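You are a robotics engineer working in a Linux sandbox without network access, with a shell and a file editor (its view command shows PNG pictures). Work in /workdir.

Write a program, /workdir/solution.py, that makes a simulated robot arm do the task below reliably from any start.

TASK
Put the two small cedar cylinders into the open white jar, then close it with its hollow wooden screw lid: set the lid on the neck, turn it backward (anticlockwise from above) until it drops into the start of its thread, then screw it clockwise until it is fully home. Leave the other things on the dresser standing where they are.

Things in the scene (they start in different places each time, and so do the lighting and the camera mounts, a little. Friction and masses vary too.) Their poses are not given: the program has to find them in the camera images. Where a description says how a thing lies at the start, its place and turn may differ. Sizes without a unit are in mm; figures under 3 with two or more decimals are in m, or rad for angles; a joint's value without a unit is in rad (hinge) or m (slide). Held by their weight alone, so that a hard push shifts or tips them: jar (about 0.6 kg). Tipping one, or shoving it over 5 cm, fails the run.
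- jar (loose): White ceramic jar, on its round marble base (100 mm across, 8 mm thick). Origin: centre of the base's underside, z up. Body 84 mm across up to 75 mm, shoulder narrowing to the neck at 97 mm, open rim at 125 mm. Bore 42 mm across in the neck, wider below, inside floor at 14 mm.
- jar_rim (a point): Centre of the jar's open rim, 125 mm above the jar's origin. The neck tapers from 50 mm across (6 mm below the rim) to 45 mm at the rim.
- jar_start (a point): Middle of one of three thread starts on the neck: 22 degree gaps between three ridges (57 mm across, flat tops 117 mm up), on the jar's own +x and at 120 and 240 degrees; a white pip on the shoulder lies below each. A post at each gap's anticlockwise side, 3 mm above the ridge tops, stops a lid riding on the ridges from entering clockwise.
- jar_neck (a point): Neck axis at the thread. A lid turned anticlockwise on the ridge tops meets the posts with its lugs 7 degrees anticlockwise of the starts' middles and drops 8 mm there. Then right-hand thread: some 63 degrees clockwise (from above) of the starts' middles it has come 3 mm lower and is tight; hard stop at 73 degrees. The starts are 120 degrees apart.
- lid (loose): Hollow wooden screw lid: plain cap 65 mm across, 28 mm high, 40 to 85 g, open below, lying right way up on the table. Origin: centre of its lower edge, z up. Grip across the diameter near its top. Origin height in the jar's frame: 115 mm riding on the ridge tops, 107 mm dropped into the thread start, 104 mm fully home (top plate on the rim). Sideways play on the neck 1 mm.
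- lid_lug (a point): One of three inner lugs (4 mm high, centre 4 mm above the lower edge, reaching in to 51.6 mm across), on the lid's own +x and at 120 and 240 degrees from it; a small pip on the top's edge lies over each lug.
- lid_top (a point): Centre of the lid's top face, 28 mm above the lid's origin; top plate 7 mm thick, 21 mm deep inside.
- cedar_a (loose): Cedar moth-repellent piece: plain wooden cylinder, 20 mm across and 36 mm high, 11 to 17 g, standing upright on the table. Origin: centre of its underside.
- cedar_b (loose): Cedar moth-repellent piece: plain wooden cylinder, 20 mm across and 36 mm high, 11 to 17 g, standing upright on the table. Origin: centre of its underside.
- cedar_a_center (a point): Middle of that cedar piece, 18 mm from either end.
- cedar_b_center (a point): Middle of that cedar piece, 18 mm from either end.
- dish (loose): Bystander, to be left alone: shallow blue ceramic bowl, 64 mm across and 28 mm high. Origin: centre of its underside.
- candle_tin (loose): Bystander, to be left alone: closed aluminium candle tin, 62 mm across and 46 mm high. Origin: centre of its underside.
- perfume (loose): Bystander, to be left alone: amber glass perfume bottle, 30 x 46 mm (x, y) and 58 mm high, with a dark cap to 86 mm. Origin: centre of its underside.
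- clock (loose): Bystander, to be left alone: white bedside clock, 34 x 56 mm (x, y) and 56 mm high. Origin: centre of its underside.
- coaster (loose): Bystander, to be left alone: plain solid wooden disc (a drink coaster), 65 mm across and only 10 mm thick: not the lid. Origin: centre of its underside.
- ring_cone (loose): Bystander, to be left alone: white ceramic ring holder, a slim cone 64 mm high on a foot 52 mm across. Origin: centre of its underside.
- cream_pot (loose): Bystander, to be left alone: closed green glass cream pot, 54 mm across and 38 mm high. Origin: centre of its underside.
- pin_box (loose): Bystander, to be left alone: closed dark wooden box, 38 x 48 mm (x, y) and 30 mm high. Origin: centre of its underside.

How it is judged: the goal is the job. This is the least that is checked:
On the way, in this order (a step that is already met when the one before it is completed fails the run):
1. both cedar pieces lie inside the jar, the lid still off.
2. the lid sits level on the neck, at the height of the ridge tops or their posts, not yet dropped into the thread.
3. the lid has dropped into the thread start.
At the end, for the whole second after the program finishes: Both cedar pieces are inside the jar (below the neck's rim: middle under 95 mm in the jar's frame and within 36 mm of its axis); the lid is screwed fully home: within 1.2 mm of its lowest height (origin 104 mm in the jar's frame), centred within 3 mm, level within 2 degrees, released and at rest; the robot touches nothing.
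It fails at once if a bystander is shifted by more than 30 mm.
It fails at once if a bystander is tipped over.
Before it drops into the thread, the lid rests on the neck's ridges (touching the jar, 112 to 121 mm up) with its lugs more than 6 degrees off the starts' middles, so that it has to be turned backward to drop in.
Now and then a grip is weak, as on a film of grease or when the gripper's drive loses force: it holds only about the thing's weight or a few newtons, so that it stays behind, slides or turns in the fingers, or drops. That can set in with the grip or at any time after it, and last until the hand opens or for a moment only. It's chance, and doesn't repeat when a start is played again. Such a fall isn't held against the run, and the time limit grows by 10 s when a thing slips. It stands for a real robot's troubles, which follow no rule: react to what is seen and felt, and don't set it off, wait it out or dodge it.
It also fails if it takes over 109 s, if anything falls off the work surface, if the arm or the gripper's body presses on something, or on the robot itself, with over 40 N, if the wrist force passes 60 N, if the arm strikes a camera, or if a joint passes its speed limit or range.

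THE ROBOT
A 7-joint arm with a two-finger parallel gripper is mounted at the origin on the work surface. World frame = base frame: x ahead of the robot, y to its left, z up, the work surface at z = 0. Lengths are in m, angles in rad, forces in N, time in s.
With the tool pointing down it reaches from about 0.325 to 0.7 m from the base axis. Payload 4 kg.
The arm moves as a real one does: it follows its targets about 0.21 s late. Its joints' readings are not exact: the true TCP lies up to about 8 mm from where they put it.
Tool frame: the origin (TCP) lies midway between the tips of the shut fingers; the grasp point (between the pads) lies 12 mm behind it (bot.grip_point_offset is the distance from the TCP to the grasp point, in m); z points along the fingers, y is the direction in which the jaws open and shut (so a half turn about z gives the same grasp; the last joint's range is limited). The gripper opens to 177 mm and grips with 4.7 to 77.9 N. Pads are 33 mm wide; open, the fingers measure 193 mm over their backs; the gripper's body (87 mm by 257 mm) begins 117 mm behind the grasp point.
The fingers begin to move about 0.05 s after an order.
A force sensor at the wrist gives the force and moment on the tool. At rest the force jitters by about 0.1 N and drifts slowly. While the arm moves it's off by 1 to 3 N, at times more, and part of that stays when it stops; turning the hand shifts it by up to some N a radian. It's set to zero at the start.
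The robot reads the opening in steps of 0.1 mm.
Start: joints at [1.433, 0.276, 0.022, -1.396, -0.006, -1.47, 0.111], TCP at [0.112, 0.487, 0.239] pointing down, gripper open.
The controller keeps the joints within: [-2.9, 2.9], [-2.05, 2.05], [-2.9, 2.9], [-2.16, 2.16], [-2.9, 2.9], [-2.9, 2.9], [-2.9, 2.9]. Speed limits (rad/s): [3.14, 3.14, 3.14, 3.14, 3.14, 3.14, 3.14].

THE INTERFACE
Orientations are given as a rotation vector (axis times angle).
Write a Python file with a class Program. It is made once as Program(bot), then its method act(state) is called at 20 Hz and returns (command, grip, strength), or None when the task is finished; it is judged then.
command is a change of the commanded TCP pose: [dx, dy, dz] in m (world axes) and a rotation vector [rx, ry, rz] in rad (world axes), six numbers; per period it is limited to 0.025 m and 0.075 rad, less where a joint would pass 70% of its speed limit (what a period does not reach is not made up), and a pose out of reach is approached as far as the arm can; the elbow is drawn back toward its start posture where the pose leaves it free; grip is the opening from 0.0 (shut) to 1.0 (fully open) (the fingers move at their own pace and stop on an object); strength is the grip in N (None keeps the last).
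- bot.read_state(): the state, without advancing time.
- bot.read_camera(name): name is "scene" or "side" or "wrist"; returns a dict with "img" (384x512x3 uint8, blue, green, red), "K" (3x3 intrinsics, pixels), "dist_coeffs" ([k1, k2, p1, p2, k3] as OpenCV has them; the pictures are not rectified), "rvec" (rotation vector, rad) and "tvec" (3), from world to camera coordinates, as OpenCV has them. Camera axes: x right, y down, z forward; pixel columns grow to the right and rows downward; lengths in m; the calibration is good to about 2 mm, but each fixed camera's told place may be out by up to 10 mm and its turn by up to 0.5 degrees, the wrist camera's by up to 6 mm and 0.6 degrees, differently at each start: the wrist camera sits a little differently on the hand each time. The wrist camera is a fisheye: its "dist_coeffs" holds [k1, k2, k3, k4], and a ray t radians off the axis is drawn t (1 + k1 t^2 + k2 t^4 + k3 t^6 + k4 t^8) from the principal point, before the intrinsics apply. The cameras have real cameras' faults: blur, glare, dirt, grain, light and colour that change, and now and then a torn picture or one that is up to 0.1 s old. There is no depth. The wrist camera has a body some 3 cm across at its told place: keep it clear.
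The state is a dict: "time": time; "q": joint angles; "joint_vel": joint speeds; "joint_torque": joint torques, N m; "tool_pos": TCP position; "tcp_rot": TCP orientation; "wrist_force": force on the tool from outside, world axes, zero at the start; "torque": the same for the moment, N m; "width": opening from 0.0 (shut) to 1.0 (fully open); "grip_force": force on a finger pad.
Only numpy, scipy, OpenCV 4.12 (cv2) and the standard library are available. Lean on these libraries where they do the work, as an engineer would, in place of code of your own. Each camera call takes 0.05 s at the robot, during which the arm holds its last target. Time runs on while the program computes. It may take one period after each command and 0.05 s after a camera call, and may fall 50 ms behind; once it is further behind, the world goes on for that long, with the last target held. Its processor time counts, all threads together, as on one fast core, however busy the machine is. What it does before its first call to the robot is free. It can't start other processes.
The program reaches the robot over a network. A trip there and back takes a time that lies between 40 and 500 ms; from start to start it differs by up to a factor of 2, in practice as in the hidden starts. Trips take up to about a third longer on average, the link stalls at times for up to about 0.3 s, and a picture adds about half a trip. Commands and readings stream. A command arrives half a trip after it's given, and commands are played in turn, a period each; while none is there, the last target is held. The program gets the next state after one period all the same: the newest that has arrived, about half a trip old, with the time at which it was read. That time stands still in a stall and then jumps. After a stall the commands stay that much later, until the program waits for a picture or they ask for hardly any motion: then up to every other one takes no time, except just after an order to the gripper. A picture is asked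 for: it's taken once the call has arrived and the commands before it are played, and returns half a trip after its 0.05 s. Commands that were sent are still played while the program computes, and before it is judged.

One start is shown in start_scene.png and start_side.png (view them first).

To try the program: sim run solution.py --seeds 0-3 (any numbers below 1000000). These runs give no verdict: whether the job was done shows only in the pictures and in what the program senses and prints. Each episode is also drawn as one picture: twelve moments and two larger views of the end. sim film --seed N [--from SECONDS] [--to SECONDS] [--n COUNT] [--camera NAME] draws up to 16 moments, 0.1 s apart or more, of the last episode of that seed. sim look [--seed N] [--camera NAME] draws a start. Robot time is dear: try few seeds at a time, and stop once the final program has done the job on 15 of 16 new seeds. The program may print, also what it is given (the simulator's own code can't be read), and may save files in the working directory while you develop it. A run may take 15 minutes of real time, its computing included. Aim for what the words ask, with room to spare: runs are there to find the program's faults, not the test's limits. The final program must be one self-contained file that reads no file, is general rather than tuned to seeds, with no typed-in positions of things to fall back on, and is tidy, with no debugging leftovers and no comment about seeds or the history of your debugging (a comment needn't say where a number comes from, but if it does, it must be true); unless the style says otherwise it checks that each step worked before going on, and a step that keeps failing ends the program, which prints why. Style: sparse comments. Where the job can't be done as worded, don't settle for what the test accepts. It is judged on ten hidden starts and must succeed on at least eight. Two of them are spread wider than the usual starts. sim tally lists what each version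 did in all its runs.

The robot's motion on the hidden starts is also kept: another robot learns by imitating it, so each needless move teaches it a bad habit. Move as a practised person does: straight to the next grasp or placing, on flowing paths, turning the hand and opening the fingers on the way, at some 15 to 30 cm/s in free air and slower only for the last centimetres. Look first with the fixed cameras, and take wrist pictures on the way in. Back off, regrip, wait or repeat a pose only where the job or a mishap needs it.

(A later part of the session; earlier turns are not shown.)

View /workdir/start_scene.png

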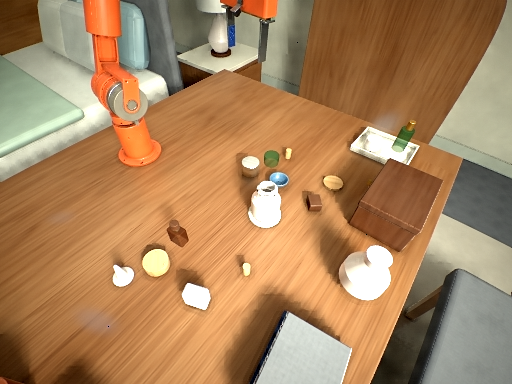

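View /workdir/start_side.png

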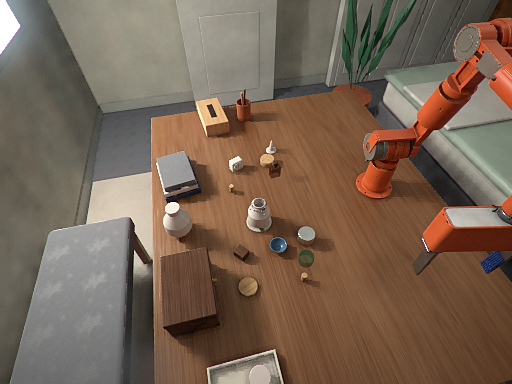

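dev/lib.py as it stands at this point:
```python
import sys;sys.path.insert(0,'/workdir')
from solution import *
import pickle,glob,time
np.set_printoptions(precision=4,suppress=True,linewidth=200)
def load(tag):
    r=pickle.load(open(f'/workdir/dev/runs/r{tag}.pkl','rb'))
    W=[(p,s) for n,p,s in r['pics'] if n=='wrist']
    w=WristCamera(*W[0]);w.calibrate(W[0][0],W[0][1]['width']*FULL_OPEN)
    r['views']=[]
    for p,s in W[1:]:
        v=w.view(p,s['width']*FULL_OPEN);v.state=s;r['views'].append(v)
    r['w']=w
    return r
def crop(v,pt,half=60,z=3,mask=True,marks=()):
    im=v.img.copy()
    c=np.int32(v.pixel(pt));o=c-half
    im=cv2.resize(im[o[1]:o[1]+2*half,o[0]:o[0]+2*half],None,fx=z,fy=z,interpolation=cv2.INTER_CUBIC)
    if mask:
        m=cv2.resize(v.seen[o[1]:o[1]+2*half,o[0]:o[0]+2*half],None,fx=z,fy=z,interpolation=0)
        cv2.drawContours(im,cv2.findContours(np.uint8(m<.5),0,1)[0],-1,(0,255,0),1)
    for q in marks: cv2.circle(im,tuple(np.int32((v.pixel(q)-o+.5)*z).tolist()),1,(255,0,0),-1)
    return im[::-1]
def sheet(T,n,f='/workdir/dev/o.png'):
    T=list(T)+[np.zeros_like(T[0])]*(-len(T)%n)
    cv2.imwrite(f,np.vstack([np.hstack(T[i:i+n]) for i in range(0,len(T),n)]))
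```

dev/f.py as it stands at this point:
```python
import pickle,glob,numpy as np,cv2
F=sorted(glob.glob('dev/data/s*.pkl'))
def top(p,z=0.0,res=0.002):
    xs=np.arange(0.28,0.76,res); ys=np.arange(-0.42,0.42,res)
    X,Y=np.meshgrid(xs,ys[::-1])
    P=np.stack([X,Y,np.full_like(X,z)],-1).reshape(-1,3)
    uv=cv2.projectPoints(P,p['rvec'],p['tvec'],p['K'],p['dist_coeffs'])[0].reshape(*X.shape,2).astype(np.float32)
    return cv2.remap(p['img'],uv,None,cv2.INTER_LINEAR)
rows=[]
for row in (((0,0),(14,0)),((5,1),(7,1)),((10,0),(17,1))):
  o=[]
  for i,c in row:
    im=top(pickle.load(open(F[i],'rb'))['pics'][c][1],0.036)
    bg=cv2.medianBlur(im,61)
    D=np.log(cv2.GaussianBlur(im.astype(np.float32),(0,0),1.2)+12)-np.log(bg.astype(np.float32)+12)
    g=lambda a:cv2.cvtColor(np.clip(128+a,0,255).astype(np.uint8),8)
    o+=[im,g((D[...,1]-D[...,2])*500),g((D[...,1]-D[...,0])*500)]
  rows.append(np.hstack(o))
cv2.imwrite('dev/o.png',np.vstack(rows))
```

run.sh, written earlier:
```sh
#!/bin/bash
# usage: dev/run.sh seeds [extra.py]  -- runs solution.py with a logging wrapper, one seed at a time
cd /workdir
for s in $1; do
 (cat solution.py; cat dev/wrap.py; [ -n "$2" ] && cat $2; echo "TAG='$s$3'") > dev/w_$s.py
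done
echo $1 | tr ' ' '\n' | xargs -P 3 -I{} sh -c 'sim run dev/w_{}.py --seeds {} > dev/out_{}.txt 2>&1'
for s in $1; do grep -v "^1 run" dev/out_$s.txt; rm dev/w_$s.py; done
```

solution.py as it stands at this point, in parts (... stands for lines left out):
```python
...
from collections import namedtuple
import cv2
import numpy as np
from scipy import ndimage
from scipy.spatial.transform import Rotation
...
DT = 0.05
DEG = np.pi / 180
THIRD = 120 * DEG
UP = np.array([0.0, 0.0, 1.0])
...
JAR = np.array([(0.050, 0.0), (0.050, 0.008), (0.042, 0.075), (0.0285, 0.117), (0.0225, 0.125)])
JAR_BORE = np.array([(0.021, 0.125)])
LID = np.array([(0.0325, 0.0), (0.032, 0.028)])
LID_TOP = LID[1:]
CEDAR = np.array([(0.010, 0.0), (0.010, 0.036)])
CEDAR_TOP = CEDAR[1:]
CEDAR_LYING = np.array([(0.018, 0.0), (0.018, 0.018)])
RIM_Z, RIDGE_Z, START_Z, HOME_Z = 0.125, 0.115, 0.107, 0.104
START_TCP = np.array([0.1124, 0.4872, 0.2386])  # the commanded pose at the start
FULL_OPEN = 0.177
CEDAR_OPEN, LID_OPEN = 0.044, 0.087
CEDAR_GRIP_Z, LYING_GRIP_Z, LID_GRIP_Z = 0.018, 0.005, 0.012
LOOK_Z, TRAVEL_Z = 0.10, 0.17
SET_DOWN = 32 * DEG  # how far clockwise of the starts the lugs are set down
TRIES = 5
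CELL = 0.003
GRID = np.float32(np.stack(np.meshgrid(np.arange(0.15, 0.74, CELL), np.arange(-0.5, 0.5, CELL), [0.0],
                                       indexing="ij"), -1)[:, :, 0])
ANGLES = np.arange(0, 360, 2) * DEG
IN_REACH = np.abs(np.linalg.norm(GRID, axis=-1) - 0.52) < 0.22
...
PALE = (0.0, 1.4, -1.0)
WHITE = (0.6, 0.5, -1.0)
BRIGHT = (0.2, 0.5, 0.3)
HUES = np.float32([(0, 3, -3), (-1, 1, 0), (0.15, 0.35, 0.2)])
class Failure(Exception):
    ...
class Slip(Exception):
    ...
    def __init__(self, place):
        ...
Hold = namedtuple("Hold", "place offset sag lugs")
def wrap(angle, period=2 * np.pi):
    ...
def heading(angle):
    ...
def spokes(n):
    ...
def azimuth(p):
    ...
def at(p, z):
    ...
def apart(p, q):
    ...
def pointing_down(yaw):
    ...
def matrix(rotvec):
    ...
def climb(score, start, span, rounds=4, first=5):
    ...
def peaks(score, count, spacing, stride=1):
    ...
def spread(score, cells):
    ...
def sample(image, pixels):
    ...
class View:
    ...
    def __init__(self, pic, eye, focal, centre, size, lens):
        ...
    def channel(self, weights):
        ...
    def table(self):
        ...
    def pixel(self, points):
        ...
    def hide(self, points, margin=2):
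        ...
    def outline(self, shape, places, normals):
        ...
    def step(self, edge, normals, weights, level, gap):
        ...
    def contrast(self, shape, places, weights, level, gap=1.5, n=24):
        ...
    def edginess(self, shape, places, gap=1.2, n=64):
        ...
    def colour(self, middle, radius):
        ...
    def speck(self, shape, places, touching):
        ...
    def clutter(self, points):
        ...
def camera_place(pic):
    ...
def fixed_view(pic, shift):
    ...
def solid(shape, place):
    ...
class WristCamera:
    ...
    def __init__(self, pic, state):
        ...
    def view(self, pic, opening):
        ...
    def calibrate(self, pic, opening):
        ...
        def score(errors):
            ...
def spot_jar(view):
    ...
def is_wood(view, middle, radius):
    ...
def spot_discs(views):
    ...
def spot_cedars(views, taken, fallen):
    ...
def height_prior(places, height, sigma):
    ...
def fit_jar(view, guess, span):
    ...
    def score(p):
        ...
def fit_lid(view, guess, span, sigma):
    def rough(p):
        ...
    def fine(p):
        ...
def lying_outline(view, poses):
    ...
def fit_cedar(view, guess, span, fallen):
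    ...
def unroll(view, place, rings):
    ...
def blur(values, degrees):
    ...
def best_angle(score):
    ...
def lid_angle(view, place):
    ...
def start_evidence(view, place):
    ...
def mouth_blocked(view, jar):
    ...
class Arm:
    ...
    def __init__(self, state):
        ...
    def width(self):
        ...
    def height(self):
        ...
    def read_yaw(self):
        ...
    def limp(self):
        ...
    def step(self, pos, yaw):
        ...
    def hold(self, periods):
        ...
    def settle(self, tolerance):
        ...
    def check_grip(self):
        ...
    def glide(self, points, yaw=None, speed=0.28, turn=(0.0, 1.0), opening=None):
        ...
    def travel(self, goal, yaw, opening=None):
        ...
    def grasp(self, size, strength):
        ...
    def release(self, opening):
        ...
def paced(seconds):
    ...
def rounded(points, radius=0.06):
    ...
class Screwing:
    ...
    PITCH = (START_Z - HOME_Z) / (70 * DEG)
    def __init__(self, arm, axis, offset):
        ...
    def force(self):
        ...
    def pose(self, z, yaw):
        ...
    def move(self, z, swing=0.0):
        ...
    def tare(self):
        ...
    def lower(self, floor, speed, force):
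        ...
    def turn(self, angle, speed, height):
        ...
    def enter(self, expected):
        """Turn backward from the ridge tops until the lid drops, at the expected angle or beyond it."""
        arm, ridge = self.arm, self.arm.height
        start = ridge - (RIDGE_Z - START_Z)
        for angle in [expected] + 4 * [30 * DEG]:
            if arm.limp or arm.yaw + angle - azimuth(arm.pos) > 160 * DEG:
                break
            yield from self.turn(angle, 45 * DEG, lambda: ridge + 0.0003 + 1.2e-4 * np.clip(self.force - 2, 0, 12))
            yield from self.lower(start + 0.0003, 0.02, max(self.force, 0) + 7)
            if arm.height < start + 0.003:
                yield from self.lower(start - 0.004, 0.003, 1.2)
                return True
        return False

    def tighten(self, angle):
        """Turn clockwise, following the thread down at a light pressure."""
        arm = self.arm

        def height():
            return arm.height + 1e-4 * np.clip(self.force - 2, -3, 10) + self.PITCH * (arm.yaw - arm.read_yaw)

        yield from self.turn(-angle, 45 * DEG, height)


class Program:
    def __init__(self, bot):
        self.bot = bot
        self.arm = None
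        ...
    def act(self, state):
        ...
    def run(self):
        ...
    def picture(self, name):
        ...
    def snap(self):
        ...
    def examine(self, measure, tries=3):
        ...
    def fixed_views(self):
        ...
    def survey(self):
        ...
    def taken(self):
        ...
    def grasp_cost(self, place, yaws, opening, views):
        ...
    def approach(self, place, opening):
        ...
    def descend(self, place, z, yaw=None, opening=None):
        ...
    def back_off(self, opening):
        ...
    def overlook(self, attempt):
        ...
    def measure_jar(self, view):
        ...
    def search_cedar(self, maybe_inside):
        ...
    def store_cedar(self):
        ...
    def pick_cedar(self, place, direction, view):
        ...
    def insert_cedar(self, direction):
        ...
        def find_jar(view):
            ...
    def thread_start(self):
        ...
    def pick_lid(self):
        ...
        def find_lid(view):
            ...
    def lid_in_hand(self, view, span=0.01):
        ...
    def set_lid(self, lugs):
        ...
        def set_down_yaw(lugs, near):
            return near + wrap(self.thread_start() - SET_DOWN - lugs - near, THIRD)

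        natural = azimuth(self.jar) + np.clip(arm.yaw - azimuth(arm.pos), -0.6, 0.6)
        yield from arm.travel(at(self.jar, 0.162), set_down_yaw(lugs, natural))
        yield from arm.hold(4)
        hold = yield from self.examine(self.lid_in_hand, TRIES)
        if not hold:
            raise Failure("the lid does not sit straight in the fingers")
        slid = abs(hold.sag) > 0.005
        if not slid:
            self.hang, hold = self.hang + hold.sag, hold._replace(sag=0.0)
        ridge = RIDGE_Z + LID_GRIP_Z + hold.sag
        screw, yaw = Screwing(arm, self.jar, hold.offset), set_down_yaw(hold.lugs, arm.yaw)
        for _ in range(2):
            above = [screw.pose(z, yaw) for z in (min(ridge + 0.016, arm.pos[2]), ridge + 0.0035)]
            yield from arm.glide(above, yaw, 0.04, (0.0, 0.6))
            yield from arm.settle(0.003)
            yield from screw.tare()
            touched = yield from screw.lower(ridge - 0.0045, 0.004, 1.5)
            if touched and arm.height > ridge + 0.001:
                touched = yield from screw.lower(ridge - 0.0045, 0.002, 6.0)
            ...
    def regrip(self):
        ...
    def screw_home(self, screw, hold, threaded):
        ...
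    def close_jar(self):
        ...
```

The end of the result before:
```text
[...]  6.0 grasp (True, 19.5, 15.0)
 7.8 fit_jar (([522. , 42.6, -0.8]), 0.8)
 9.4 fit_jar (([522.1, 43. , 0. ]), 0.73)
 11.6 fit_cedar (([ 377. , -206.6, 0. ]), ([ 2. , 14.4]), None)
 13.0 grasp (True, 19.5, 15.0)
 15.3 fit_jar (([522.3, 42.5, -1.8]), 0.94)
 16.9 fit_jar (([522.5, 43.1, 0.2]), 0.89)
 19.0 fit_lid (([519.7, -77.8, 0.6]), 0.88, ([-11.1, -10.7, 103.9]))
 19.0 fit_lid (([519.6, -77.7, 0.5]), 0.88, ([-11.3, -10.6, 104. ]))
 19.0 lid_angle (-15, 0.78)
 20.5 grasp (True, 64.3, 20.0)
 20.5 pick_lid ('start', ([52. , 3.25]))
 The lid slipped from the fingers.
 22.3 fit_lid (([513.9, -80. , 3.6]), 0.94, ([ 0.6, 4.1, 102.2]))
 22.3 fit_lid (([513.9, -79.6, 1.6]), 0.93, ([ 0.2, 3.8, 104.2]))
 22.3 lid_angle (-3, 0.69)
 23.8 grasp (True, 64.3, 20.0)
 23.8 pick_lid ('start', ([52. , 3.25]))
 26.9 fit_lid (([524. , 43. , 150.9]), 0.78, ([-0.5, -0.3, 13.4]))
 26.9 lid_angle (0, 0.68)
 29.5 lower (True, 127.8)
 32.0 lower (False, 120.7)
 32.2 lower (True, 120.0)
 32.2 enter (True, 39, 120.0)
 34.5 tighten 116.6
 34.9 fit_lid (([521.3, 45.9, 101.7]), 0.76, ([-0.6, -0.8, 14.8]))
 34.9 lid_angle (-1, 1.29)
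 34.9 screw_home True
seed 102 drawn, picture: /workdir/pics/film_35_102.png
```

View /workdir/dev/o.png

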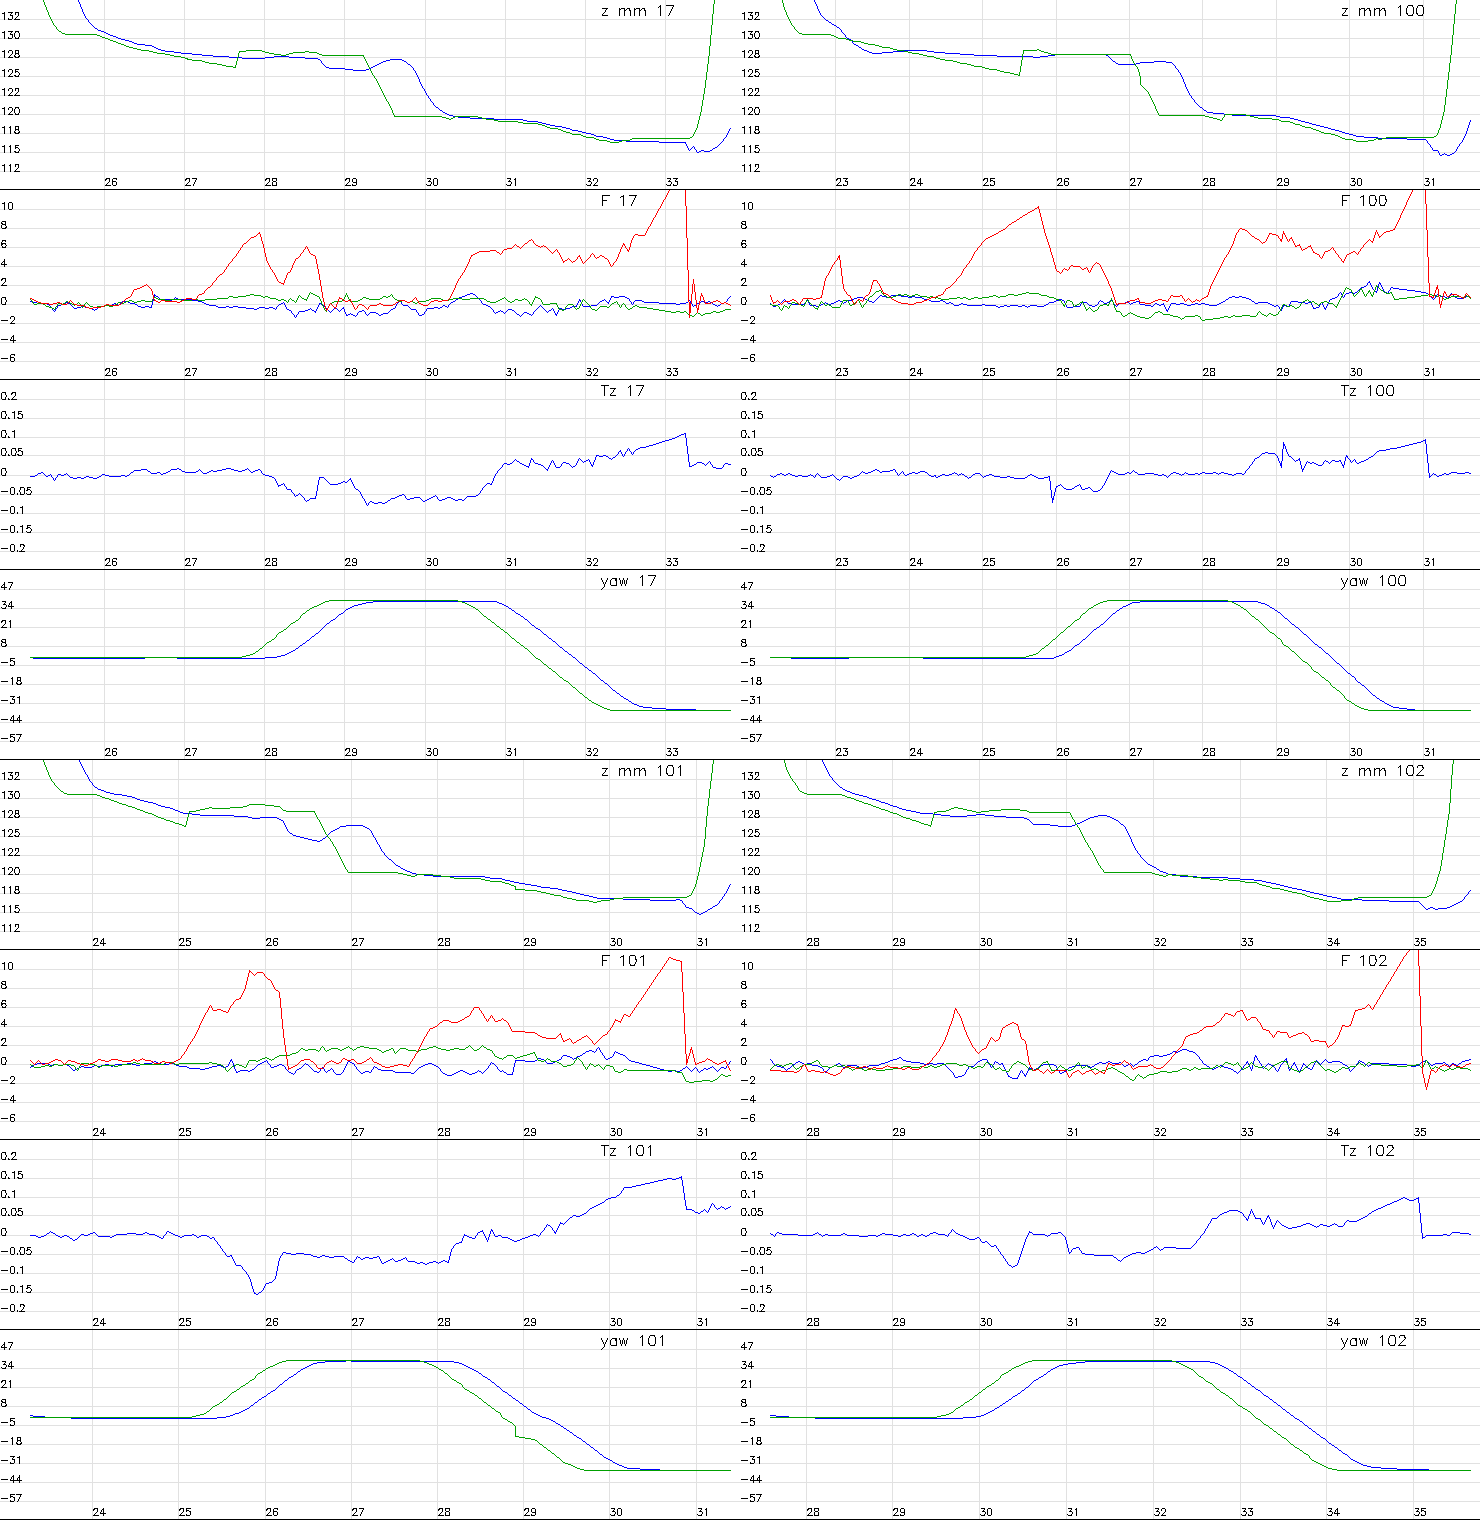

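```bash
cd /workdir; cat > dev/l.py <<'E'
from lib import *
T=[]
for t in sys.argv[1:]:
    r=load(t)
    for v in r['views']:
        w=v.state['width']*177
        if 30<w<62 and .12<v.tcp[2]<.14 and apart(v.tcp,r['jar'])<.02:
            jar=fit_jar(v,at(r['jar'],0),.008)[0]
            away = azimuth(jar - v.eye) + np.linspace(-0.8, 0.8, 7)
            points = jar + RIM_Z * UP + np.concatenate([r * heading(away) for r in (0.004, 0.010, 0.016)])
            b,g,rr=sample(v.log,v.pixel(points)).T
            print(t,mouth_blocked(v,jar),np.percentile(rr-b,[20,60,90]).round(2),np.percentile(g-np.median(v.table()[...,1]),[20,60,90]).round(2))
            T.append(crop(v,jar+.125*UP,40,3,False,points))
    S=r['st'];k=[s for s in S if abs(s['width']*177-64.4)<2 and .128<s['tool_pos'][2]<.134 and apart(s['cmd'],r['jar'])<.01]
    if k: print('   lateral',((k[0]['tool_pos']-k[0]['cmd'])*1e3)[:2].round(1),((k[min(8,len(k)-1)]['tool_pos']-k[min(8,len(k)-1)]['cmd'])*1e3)[:2].round(1))
sheet(T,6)
E
python3 dev/l.py 17 100 101 102 0 5 14
```

View /workdir/dev/o.png

View /workdir/pics/film_35_102.png

```text
17 False [0.21 0.24 0.26] [-0.25  0.29  0.4 ]
17 True [0.24 0.3  0.35] [-0.27 -0.05  0.21]
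   lateral [0.1 0. ] [-0.4 -0. ]
100 False [-0.05 -0.04  0.03] [-0.2   0.05  0.12]
100 False [-0.05 -0.04  0.  ] [-0.19  0.04  0.12]
   lateral [0.2 0. ] [0.1 1.2]
101 False [0.05 0.07 0.14] [-0.16  0.08  0.15]
101 False [0.08 0.1  0.16] [-0.23  0.05  0.12]
   lateral [0. 0.] [-0. -0.]
102 False [0.01 0.03 0.09] [-0.41 -0.    0.06]
102 False [0.03 0.05 0.08] [-0.56 -0.    0.05]
   lateral [-0.  0.] [-0.5 -0.1]
0 False [0.11 0.15 0.22] [-0.19  0.05  0.09]
0 False [0.11 0.21 0.25] [-0.09  0.    0.07]
   lateral [0.1 0.1] [0.  0.1]
5 False [0.09 0.13 0.21] [-0.35  0.15  0.19]
5 False [0.09 0.13 0.22] [-0.34  0.19  0.23]
   lateral [ 0.2 -0. ] [0.8 0.1]
14 False [0.01 0.02 0.09] [-0.13  0.16  0.27]
14 False [0.   0.1  0.13] [-0.06  0.09  0.14]
   lateral [ 0.  -0.2] [0.1 0. ]
```

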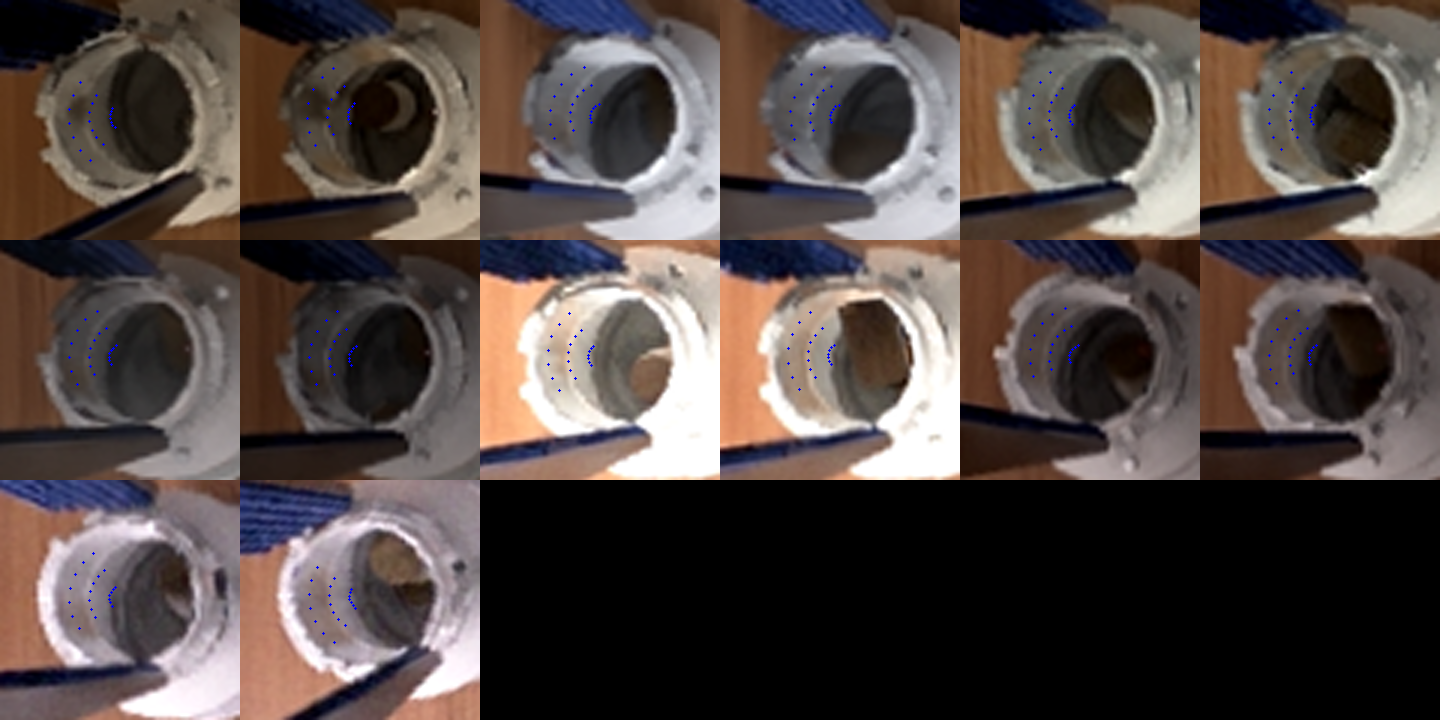

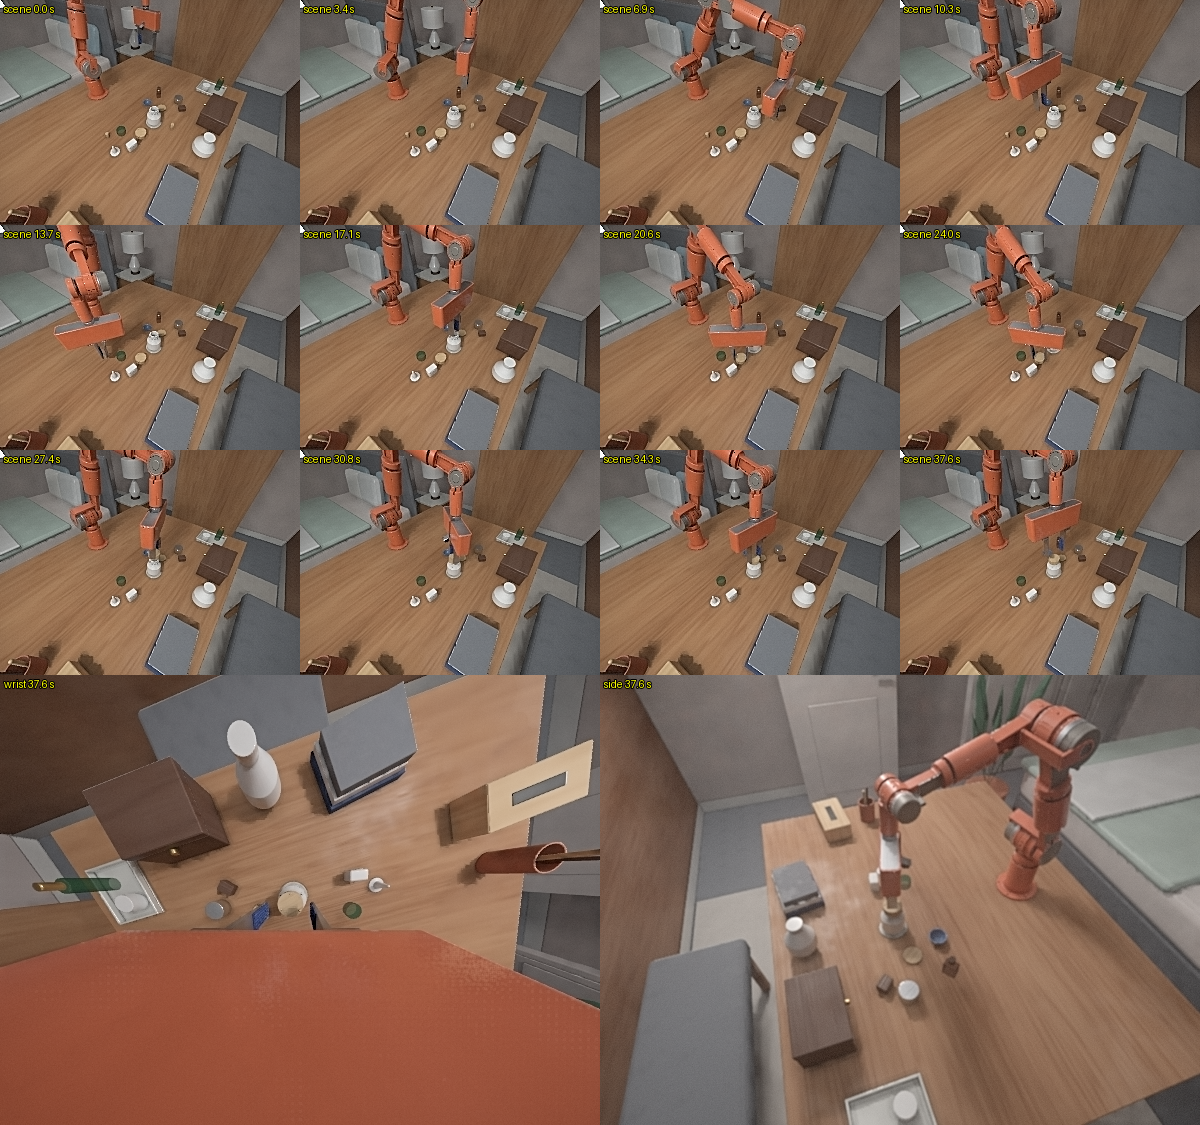

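```bash
cd /workdir; cat > dev/m.py <<'E'
from lib import *
T=[]
for t in sys.argv[1:]:
    r=load(t);print(t,'cam err',(r['w'].error*1e3).round(1))
    for v in r['views']:
        w=v.state['width']*177
        if 30<w<62 and .12<v.tcp[2]<.14 and apart(v.tcp,r['jar'])<.02:
            jar=fit_jar(v,at(r['jar'],0),.008)[0]
            def rim(p):
                n=spokes(72)[:,:2];e=v.outline(np.array([(.0218,.125)]),p,n);im=v.channel(BRIGHT);seen=sample(v.seen,e)
                return (np.tanh((sample(im,e)-sample(im,e-2.2*n))/.3)*seen+.7*np.tanh((sample(im,e)-sample(im,e+2.2*n))/.3)*seen).sum(-1)/seen.sum(-1)
            a=climb(rim,jar,(.003,.003,0),4,9);b=climb(rim,jar,(.003,.003,.004),4,9)
            print('   ',(jar*1e3).round(1),((a[0]-jar)*1e3).round(1),round(a[1],2),((b[0]-jar)*1e3).round(1),round(azimuth(v.axes[:,0])/DEG))
            T.append(crop(v,jar+.125*UP,35,4,False,solid([(.0218,.125)],jar)))
    S=r['st'];k=[s for s in S if abs(s['width']*177-64.4)<2 and .1275<s['tool_pos'][2]<.134 and apart(s['cmd'],r['jar'])<.01]
    k2=max(k[:25],key=lambda s:s['wrist_force'][2]);print('    set yaw',round(k[0]['yaw']/DEG),'dF',(k2['wrist_force']-k[0]['wrist_force']).round(1),'dM',(k2['torque']-k[0]['torque']).round(2),round(k2['tool_pos'][2]*1e3,1))
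sheet(T,5)
E
python3 dev/m.py 17 100 101 102 0 14
```

View /workdir/dev/o.png

```text
17 cam err [-4.3  1.   2.7]
    [516.1  70.7  -1.5] [ 0.9 -1.8  0. ] 0.68 [ 1.2 -1.6  0.9] 26
    [515.3  71.6   0.5] [ 1.1 -0.9  0. ] 0.6 [ 2.5 -1.2  6.4] 7
    set yaw 25 dF [-0.1  0.6  2.2] dM [0.1  0.04 0.02] 129.1
100 cam err [ 2.5  0.8 -0.8]
    [614.  -60.2  -1.8] [ 1.4 -0.4  0. ] 0.49 [ 0.5  0.9 -5.9] -6
    [614.1 -60.4  -2. ] [ 0.9 -0.3  0. ] 0.54 [ 1.5 -0.8  3. ] -6
    set yaw -48 dF [ 0.4 -0.6  4.4] dM [-0.03 -0.12 -0.01] 131.3
101 cam err [ 2.  -0.8  0.2]
    [554.9  95.1  -1.5] [ 1.  -1.5  0. ] 0.56 [ 2.2 -1.6  5.1] 8
    [555.   95.1  -0.2] [0.9 0.3 0. ] 0.55 [ 2.3 -0.3  6.6] 9
    set yaw -33 dF [-0.1 -0.1  2.2] dM [0.02 0.02 0.  ] 127.9
102 cam err [-3.5  0.4 -7. ]
    [522.2  43.    0. ] [ 0.6 -2.   0. ] 0.48 [ 1.9 -0.4  6.6] 2
    [522.6  43.1   0.2] [ 0.5 -0.3  0. ] 0.58 [ 1.9 -0.6  6.6] 3
    set yaw 20 dF [0.3 0.1 1.9] dM [0.04 0.03 0.01] 127.8
0 cam err [ 2.3 -1.2  1.6]
    [648.1  98.3  -2.5] [ 0.9 -2.   0. ] 0.46 [-0.1 -1.9 -3.2] 8
    [648.4  98.7  -2. ] [ 1.  -2.7  0. ] 0.61 [ 0.4 -2.4 -1.9] 8
    set yaw -70 dF [-0.4 -0.1  2.8] dM [-0.03  0.   -0.  ] 129.3
14 cam err [ 1.6 -1.1  0.2]
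    [687.7  40.8  -3.3] [ 0.5 -0.3  0. ] 0.63 [ 1.8 -1.   5.5] 3
    [687.7  40.7  -2.5] [ 0.5 -0.3  0. ] 0.71 [1.8 0.1 5.9] 28
    set yaw 56 dF [ 0.1 -0.   0.8] dM [ 0.    0.02 -0.  ] 128.5
```

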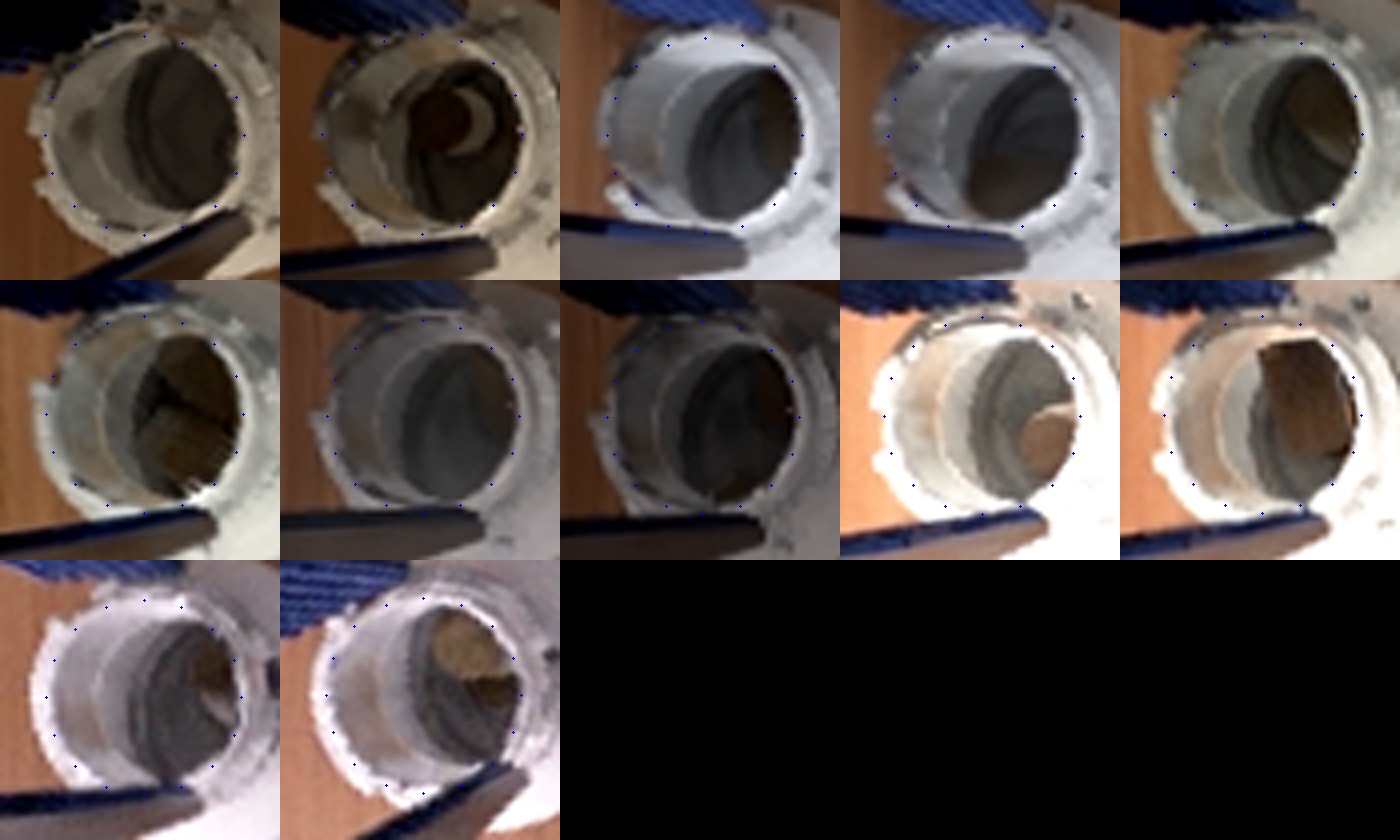

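```bash
cd /workdir; cat > dev/ed.py <<'E'
s=open('/workdir/solution.py').read()
def rep(a,b):
    global s
    assert s.count(a)==1,(s.count(a),a)
    s=s.replace(a,b)
def between(a,b,new):
    global s
    i=s.index(a);j=s.index(b,i) if b else len(s)
    s=s[:i]+new+s[j:]
def save(): open('/workdir/solution.py','w').write(s)
E
cd dev; python3 - <<'E'
from ed import *
between('    away = azimuth(jar','class Arm','''    away = heading(azimuth(jar - view.eye) + np.linspace(-0.8, 0.8, 7))
    mouth = jar + RIM_Z * UP + np.concatenate([r * away for r in (0.004, 0.010, 0.016)])
    shoulder = jar + 0.087 * UP - 0.034 * away
    warmth = [sample(view.log, view.pixel(points)) @ (-1, 0, 1) for points in (mouth, shoulder)]
    return np.mean(warmth[0] > np.median(warmth[1]) + 0.3) > 0.4


''')
rep('''        for angle in [expected] + 4''','''
        def height():
            return min(ridge, arm.height) + 0.0002 + 1.2e-4 * np.clip(self.force - 2, 0, 12)

        for angle in [expected] + 4''')
rep("lambda: ridge + 0.0003 + 1.2e-4 * np.clip(self.force - 2, 0, 12))","height)")
rep("screw.lower(ridge - 0.0045, 0.002, 6.0)","screw.lower(ridge - 0.0045, 0.003, 6.0)")
save()
E
cd ..; cat > dev/inject.py <<'E'
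import sys as _s
_act0 = Program.act
_st = dict(n=0, done=False, phase='')
def _ph(owner, name):
    f = getattr(owner, name)
    def g(*a, **k):
        old = _st['phase']; _st['phase'] = name
        try: return (yield from f(*a, **k))
        finally: _st['phase'] = old
    setattr(owner, name, g)
_ph(Screwing, 'enter'); _ph(Screwing, 'tighten')
def _act(s, st):
    m = TAG[-1]
    if _st['n'] > 0 and m in 'def': st = dict(st, grip_force=20.0)
    c = _act0(s, st)
    if c is None: return c
    a = s.arm
    if not _st['done'] and a.held:
        d = apart(a.pos, s.jar); lid = a.held > .05
        if not lid and a.pos[2] < .05 or lid and a.pos[2] < .05: _st['d0'] = d
        mid = a.pos[2] > .16 and d < .7 * _st.get('d0', 0)
        n = {'a': 6 * (not lid and mid), 'b': 8 * (lid and mid), 'c': 10 * (lid and d < .003 and a.pos[2] < .16),
             'g': 6 * (not lid and d < .002), 'h': 8 * (lid and .07 < a.pos[2] < .12 and d > .05),
             'i': 6 * (not lid and .09 < a.pos[2] < .16),
             'd': 999 * (_st['phase'] == 'enter'), 'e': 999 * (_st['phase'] == 'tighten' and a.height < .1187),
             'f': 999 * (lid and d < .004 and a.height < .129)}[m]
        if n: _st.update(n=n, done=True, size=a.held); print('INJECT', st['time'], a.pos.round(3))
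    if _st['n'] > 0:
        _st['n'] -= 1
        if a.opening > 0: _st['n'] = 0
        else: c = (c[0], (_st['size'] + (.0015 if m in 'def' else .004)) / FULL_OPEN, c[2])
    return c
Program.act = _act
E
sed -i 's/^for s in $1; do$/for s in $1; do/; s/--seeds {} >/--seeds $(echo {} | tr -d a-z) >/' dev/run.sh; cat dev/run.sh | tail -3; dev/run.sh "103a 104b 105c 106d 107e 108a" dev/inject.py
```

```text
done
echo $1 | tr ' ' '\n' | xargs -P 3 -I{} sh -c 'sim run dev/w_{}.py --seeds $(echo {} | tr -d a-z) > dev/out_{}.txt 2>&1'
for s in $1; do grep -v "^1 run" dev/out_$s.txt | sed "s/array//g; s/  */ /g; s/(forces.*limit)//"; rm dev/w_$s.py; done
seed 103: ran (55.38 s, 1.31 s of it while the program computed)
 peaks : {'wrist_N': 12.7, 'joint_speed': 0.38}
 printed:
 3.8 fit_cedar (([416.1, 209.6, 0. ]), ([-0.9, 7.6]), None)
 5.4 grasp (True, 19.5, 15.0)
 INJECT 6.3833 [0.442 0.103 0.17 ]
 A cedar piece slipped from the fingers.
 9.2 search_cedar [0.66299999 0.214 0. ]
 11.8 fit_cedar (([674.2, 242. , 0. ]), ([11.3, 28. ]), None)
 13.4 grasp (True, 19.5, 15.0)
 A cedar piece slipped from the fingers.
 15.6 fit_cedar (([673., 240., 0.]), ([-0.4, 0. ]), None)
 17.1 grasp (True, 19.5, 15.0)
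 20.2 fit_jar (([ 505.9, -133.4, -0.2]), 1.0)
 21.9 fit_jar (([ 506.4, -132.4, 0.2]), 0.93)
 24.4 fit_cedar None
 24.9 fit_cedar None
 25.4 fit_cedar None
 27.7 search_cedar [0.426 0.07 0. ]
 30.5 fit_cedar (([428.7, 82.5, 0. ]), ([ 2.7, 12.5]), 1.2599095537834064)
 32.5 grasp (True, 35.8, 15.0)
 34.7 fit_jar (([ 506. , -132.2, -1. ]), 0.88)
 36.7 fit_jar (([ 505.8, -132.4, -1. ]), 0.85)
 38.9 fit_lid (([515.1, 169.6, 0.8]), 1.02, ([ 2.7, -5.5, 106.3]))
 38.9 fit_lid (([514.9, 169.6, -0.6]), 1.02, ([ 2.5, -5.5, 107.6]))
 38.9 lid_angle (-10, 1.25)
 40.6 grasp (True, 64.2, 20.0)
 40.6 pick_lid ('start', ([12. , 3.72]))
 43.2 fit_lid (([ 504.4, -131. , 149.8]), 0.81, ([ 0.2, -0.1, 14. ]))
 43.2 lid_angle (-9, 1.03)
 46.2 lower (True, 127.2)
 49.0 lower (False, 120.1)
 49.5 lower (True, 119.3)
 49.5 enter (True, 39, 119.3)
 52.0 tighten 116.0
 52.5 fit_lid (([ 506.1, -130.8, 101.9]), 0.76, ([ 0.4, -0.4, 14. ]))
 52.5 lid_angle (-6, 1.09)
 52.5 screw_home True
seed 103 drawn, picture: /workdir/pics/film_38_103.png
seed 104: ran (43.77 s, 0.35 s of it while the program computed)
 peaks : {'wrist_N': 11.95, 'joint_speed': 0.32}
 printed:
 4.1 fit_cedar (([550. , 218.4, 0. ]), ([4. , 4.4]), None)
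 5.7 grasp (True, 19.5, 15.0)
 7.7 fit_jar (([531.9, 9.5, -1.5]), 1.03)
 9.3 fit_jar (([532.7, 10.3, 2.3]), 0.92)
 10.9 fit_cedar (([573.4, 145. , 0. ]), ([0.4, 6. ]), None)
 12.5 grasp (True, 19.5, 15.0)
 14.3 fit_jar (([532.3, 9.9, -0.8]), 1.09)
 16.0 fit_jar (([532.7, 10.9, 1.5]), 1.0)
 17.6 fit_lid (([637.2, -65.3, 1.5]), 0.97, ([ 2.4, -6.9, 104.7]))
 17.6 fit_lid (([637.2, -65.3, 1.6]), 0.97, ([ 2.5, -7. , 104.6]))
 17.6 lid_angle (-9, 0.81)
 19.2 grasp (True, 64.3, 20.0)
 19.2 pick_lid ('start', ([112. , 2.06]))
 INJECT 20.025 [ 0.601 -0.039 0.169]
 21.1 fit_lid (([521. , 10.5, 151.5]), 0.4, ([-12.9, 5.9, 11.2]))
 21.1 lid_angle (5, 0.68)
 The lid slipped from the fingers.
 23.9 fit_lid (([549. , 5.5, 114.3]), 0.69, ([16.2, 4.8, 12.7]))
 23.9 lid_angle (-13, 0.89)
 26.0 grasp (False, 0.5, 0.0)
 26.0 regrip False
 27.5 fit_lid (([564. , 0.8, 112.2]), 0.69, ([14.9, 4.9, 13.7]))
 27.5 lid_angle (-17, 0.32)
 29.6 grasp (False, 0.5, 1.0)
 29.6 regrip True
 31.6 fit_lid (([558.5, -1.6, 114. ]), 0.71, ([-5.4, 2.6, 12.4]))
 31.6 lid_angle (-12, 0.25)
 33.5 grasp (False, 0.5, 0.0)
 33.5 regrip False
 35.3 fit_lid (([567.2, -5.3, 113.8]), 0.67, ([ 9. , 3.4, 12.7]))
 35.3 lid_angle (12, 0.04)
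 35.8 fit_lid (([567. , -5.3, 114. ]), 0.67, ([ 8.5, 3.5, 12.9]))
 35.8 lid_angle (-16, 0.04)
 36.3 fit_lid (([556.8, -2.4, 113. ]), 0.7, ([-1.8, 0.6, 13.9]))
 36.3 lid_angle (-20, 0.54)
 38.2 grasp (False, 0.5, 0.0)
 38.2 regrip False
 40.0 fit_lid (([556.4, -2.4, 112.6]), 0.71, ([ 0. , -0.2, 13.9]))
 40.0 lid_angle (-10, 0.41)
 42.3 grasp (False, 0.5, 0.7)
 42.3 regrip False
 Stopped: the lid could not be screwed home.
seed 104 drawn, picture: /workdir/pics/film_37_104.png
seed 105: ran (45.68 s, 0.33 s of it while the program computed)
 peaks : {'wrist_N': 46.06, 'joint_speed': 0.42}
 printed:
 3.9 fit_cedar (([496.4, 297.7, 0. ]), ([4.4, 2.7]), None)
 5.5 grasp (True, 19.5, 15.0)
 8.2 fit_jar (([475.1, -66.6, -1.8]), 0.98)
 9.9 fit_jar (([475.2, -66. , 4. ]), 0.76)
 11.9 fit_cedar (([ 525. , -223.6, 0. ]), ([12. , 12.4]), None)
 13.4 grasp (True, 19.5, 15.0)
 15.4 fit_jar (([475.4, -66.6, -1.5]), 0.96)
 17.1 fit_jar (([475.3, -65.8, 2.5]), 0.77)
 18.9 fit_lid (([ 436.1, -223.1, 1.9]), 1.05, ([ 3.1, -14.3, 105.7]))
 18.9 fit_lid (([ 436.2, -223.2, 2.4]), 1.05, ([ 3.2, -14.3, 105.2]))
 18.9 lid_angle (-25, 1.19)
 20.7 grasp (True, 64.3, 20.0)
 20.7 pick_lid ('start', ([6. , 3.14]))
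 22.7 fit_lid (([475. , -67.7, 151.8]), 0.78, ([-0.2, -0.6, 12.7]))
 22.7 lid_angle (-19, 0.81)
 INJECT 22.9 [ 0.475 -0.066 0.16 ]
 The lid slipped from the fingers.
 27.1 fit_lid (([493.6, -64.6, 122.7]), 0.28, ([ 12.7, -18. , 14.5]))
 27.1 lid_angle (37, 0.4)
 27.6 fit_lid (([493.5, -64.4, 122.2]), 0.29, ([ 12.6, -18.2, 15. ]))
 27.6 lid_angle (37, 0.37)
 28.1 fit_lid (([494.4, -62.6, 124.2]), 0.3, ([ 13.2, -20. , 13.1]))
 28.1 lid_angle (35, 0.44)
 28.6 fit_lid (([497.2, -63.2, 121.8]), 0.29, ([ 16. , -19.9, 15.5]))
 28.6 lid_angle (49, 0.24)
 29.1 fit_lid (([493.5, -64.5, 122.5]), 0.28, ([ 12.6, -18.1, 14.8]))
 29.1 lid_angle (37, 0.38)
 29.3 regrip None
 33.9 fit_lid (([495.5, -22.8, -3.4]), 0.55, ([-20.2, 30.1, 134.6]))
 34.4 fit_lid (([495.2, -23.3, -5.5]), 0.55, ([-21.3, 29.8, 135.3]))
 35.0 fit_lid (([493.5, -20.1, 2.6]), 0.55, ([-18. , 28.7, 126.6]))
 38.8 fit_lid (([400.7, 25.8, 1.1]), 0.27, ([-10. , 27.5, 89.6]))
 39.3 fit_lid (([403.8, 26.2, -0.6]), 0.26, ([-7.2, 26. , 90.2]))
 39.8 fit_lid (([403.4, 24. , -2.2]), 0.26, ([-6.9, 27.7, 91.7]))
 Stopped: the lid is not to be found lying right way up.
seed 105 drawn, picture: /workdir/pics/film_36_105.png
seed 106: ran (52.84 s, 0.48 s of it while the program computed)
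 peaks : {'wrist_N': 11.22, 'joint_speed': 0.37}
 printed:
 4.8 fit_cedar (([627.4, 329.6, 0. ]), ([-5.6, 1.6]), None)
 6.4 grasp (True, 19.5, 15.0)
 9.3 fit_jar (([589.3, -78.6, -1.2]), 0.99)
 11.0 fit_jar (([589.3, -79.1, -2.5]), 0.93)
 12.6 fit_cedar (([682.2, -57.9, 0. ]), ([1.3, 7.1]), None)
 14.1 grasp (True, 19.5, 15.0)
 15.9 fit_jar (([589.4, -78.2, -0.8]), 1.11)
 17.6 fit_jar (([589.4, -79. , -2.5]), 0.95)
 19.9 fit_lid (([611.2, 225.9, -0.8]), 1.0, ([ -1.8, -8.2, 105.1]))
 19.9 fit_lid (([610.9, 226. , -2.2]), 1.0, ([ -2. , -8.4, 106.5]))
 19.9 lid_angle (19, 0.83)
 21.6 grasp (True, 64.3, 20.0)
 21.6 pick_lid ('start', ([106. , 1.5]))
 24.5 fit_lid (([589.9, -76.7, 147.1]), 0.73, ([ 0.1, -0.3, 15.4]))
 24.5 lid_angle (23, 1.44)
 26.2 lower (True, 129.5)
 27.8 lower (True, 127.2)
 INJECT 27.825 [ 0.589 -0.079 0.128]
 30.6 lower (False, 120.3)
 32.4 lower (False, 116.0)
 32.4 enter (True, 39, 116.0)
 34.9 tighten 108.9
 35.4 fit_lid (([590.5, -77.8, 100.6]), 0.86, ([-1. , -0.3, 7.2]))
 35.4 lid_angle (21, 1.06)
 35.4 screw_home False
 38.5 fit_lid (([587.7, -79.3, 101.9]), 0.91, ([-0.7, -0.5, 23.9]))
 38.5 lid_angle (46, 1.22)
 40.1 grasp (True, 64.3, 20.0)
 40.1 regrip True
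 42.5 tighten 115.5
 42.9 fit_lid (([591. , -78.4, 101.2]), 0.8, ([-0.3, -0.3, 14.2]))
 42.9 lid_angle (-11, 1.35)
 42.9 screw_home False
 45.6 fit_lid (([587.1, -80.1, 101.9]), 0.82, ([-0.4, 0.6, 24.2]))
 45.6 lid_angle (30, 1.36)
 47.2 grasp (True, 64.3, 20.0)
 47.2 regrip True
 49.6 tighten 116.1
 50.0 fit_lid (([589.2, -83.2, 100.9]), 0.81, ([ 1.1, -0.6, 15.2]))
 50.0 lid_angle (33, 0.69)
 50.0 screw_home True
seed 106 drawn, picture: /workdir/pics/film_39_106.png
seed 107: ran (41.59 s, 0.3 s of it while the program computed)
 peaks : {'wrist_N': 13.45, 'joint_speed': 0.35}
 printed:
 4.1 fit_cedar (([598.2, 250. , 0. ]), ([-4.8, 6. ]), None)
 5.7 grasp (True, 19.5, 15.0)
 A cedar piece slipped from the fingers.
 7.5 fit_cedar (([597.2, 248.5, 0. ]), ([ 1.3, -0.4]), None)
 8.9 grasp (True, 19.5, 15.0)
 10.7 fit_jar (([561.9, 107.1, 0.2]), 0.91)
 12.3 fit_jar (([561.2, 106.6, 0.8]), 0.77)
 14.1 fit_cedar (([418.3, -61. , 0. ]), ([-4.8, 4. ]), None)
 15.6 grasp (True, 19.5, 15.0)
 17.6 fit_jar (([561.7, 106.6, -0.8]), 1.07)
 19.1 fit_jar (([561.2, 107.2, 1.8]), 0.79)
 20.9 fit_lid (([590. , 346.8, 3.6]), 0.98, ([ -3.1, -13.4, 102.4]))
 21.4 fit_lid (([589.5, 346.7, 1.9]), 0.94, ([ -3.6, -13.6, 98.5]))
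 21.4 fit_lid (([589.5, 346.6, 1.8]), 0.94, ([ -3.6, -13.6, 98.6]))
 21.4 lid_angle (47, 0.94)
 22.9 grasp (True, 64.3, 20.0)
 22.9 pick_lid ('start', ([80. , 3.87]))
 25.1 fit_lid (([560.2, 110.7, 147.9]), 0.81, ([-1.2, -0.7, 14.8]))
 25.1 lid_angle (43, 0.78)
 27.6 lower (True, 128.1)
 27.8 lower (True, 127.8)
 30.2 lower (False, 120.8)
 30.3 lower (True, 120.2)
 30.3 enter (True, 39, 120.2)
 INJECT 31.6583 [0.562 0.107 0.118]
 32.6 tighten 114.5
 32.8 fit_lid (([561.6, 108.5, 102.5]), 0.86, ([-0.3, -0.9, 11.9]))
 32.8 lid_angle (-49, 0.73)
 32.8 screw_home False
 34.8 fit_lid (([561.5, 107.3, 103.2]), 0.77, ([-0.3, -0.1, 23.3]))
 34.8 lid_angle (32, 0.54)
 36.4 grasp (True, 64.3, 20.0)
 36.4 regrip True
 38.7 tighten 116.6
 38.9 fit_lid (([561.1, 108.8, 102.5]), 0.92, ([-0. , -0.4, 14.1]))
 38.9 lid_angle (30, 1.09)
 38.9 screw_home True
seed 107 drawn, picture: /workdir/pics/film_40_107.png
seed 108: ran (47.01 s, 1.46 s of it while the program computed)
 peaks : {'wrist_N': 30.71, 'joint_speed': 0.47}
 printed:
 5.1 fit_cedar (([ 381.8, -196. , 0. ]), ([ 0.8, -2. ]), None)
 6.7 grasp (True, 19.5, 15.0)
 INJECT 7.6083 [ 0.458 -0.14 0.17 ]
 A cedar piece slipped from the fingers.
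 10.3 search_cedar [ 0.52499998 -0.15800001 0. ]
 12.5 fit_cedar (([ 546.6, -152.4, 0. ]), ([21.6, 5.6]), None)
 14.0 grasp (True, 19.5, 15.0)
 15.8 fit_jar (([604. , -29.6, -2. ]), 0.91)
 17.5 fit_jar (([605. , -27.4, 0. ]), 0.96)
 19.1 fit_cedar None
 19.6 fit_cedar None
 20.1 fit_cedar None
 22.3 search_cedar [ 0.456 -0.122 0. ]
 24.3 fit_cedar (([ 454.9, -118. , 0. ]), ([-1.1, 4. ]), 1.2599095537834064)
 25.9 grasp (True, 36.9, 15.0)
 27.9 fit_jar (([604.1, -29.2, -1. ]), 0.85)
 30.0 fit_jar (([604.2, -28.8, -1.5]), 0.94)
 31.7 fit_lid (([512.1, 111.5, 1.1]), 0.95, ([ -3.4, 1.2, 106.9]))
 31.7 fit_lid (([511.7, 111.5, -0.2]), 0.95, ([ -3.8, 1.2, 108.2]))
 31.7 lid_angle (-13, 1.38)
 33.3 grasp (True, 64.3, 20.0)
 33.3 pick_lid ('start', ([68. , 6.22]))
 35.3 fit_lid (([601.8, -28.6, 148.7]), 0.8, ([-0.4, -0. , 14.2]))
 35.3 lid_angle (-12, 1.56)
 38.3 lower (True, 127.2)
 41.1 lower (False, 120.1)
 41.2 lower (True, 119.3)
 41.2 enter (True, 39, 119.3)
 43.7 tighten 116.0
 44.2 fit_lid (([604.3, -27.4, 102.1]), 0.82, ([-0.2, 0.2, 13.8]))
 44.2 lid_angle (-12, 0.87)
 44.2 screw_home True
seed 108 drawn, picture: /workdir/pics/film_41_108.png
```

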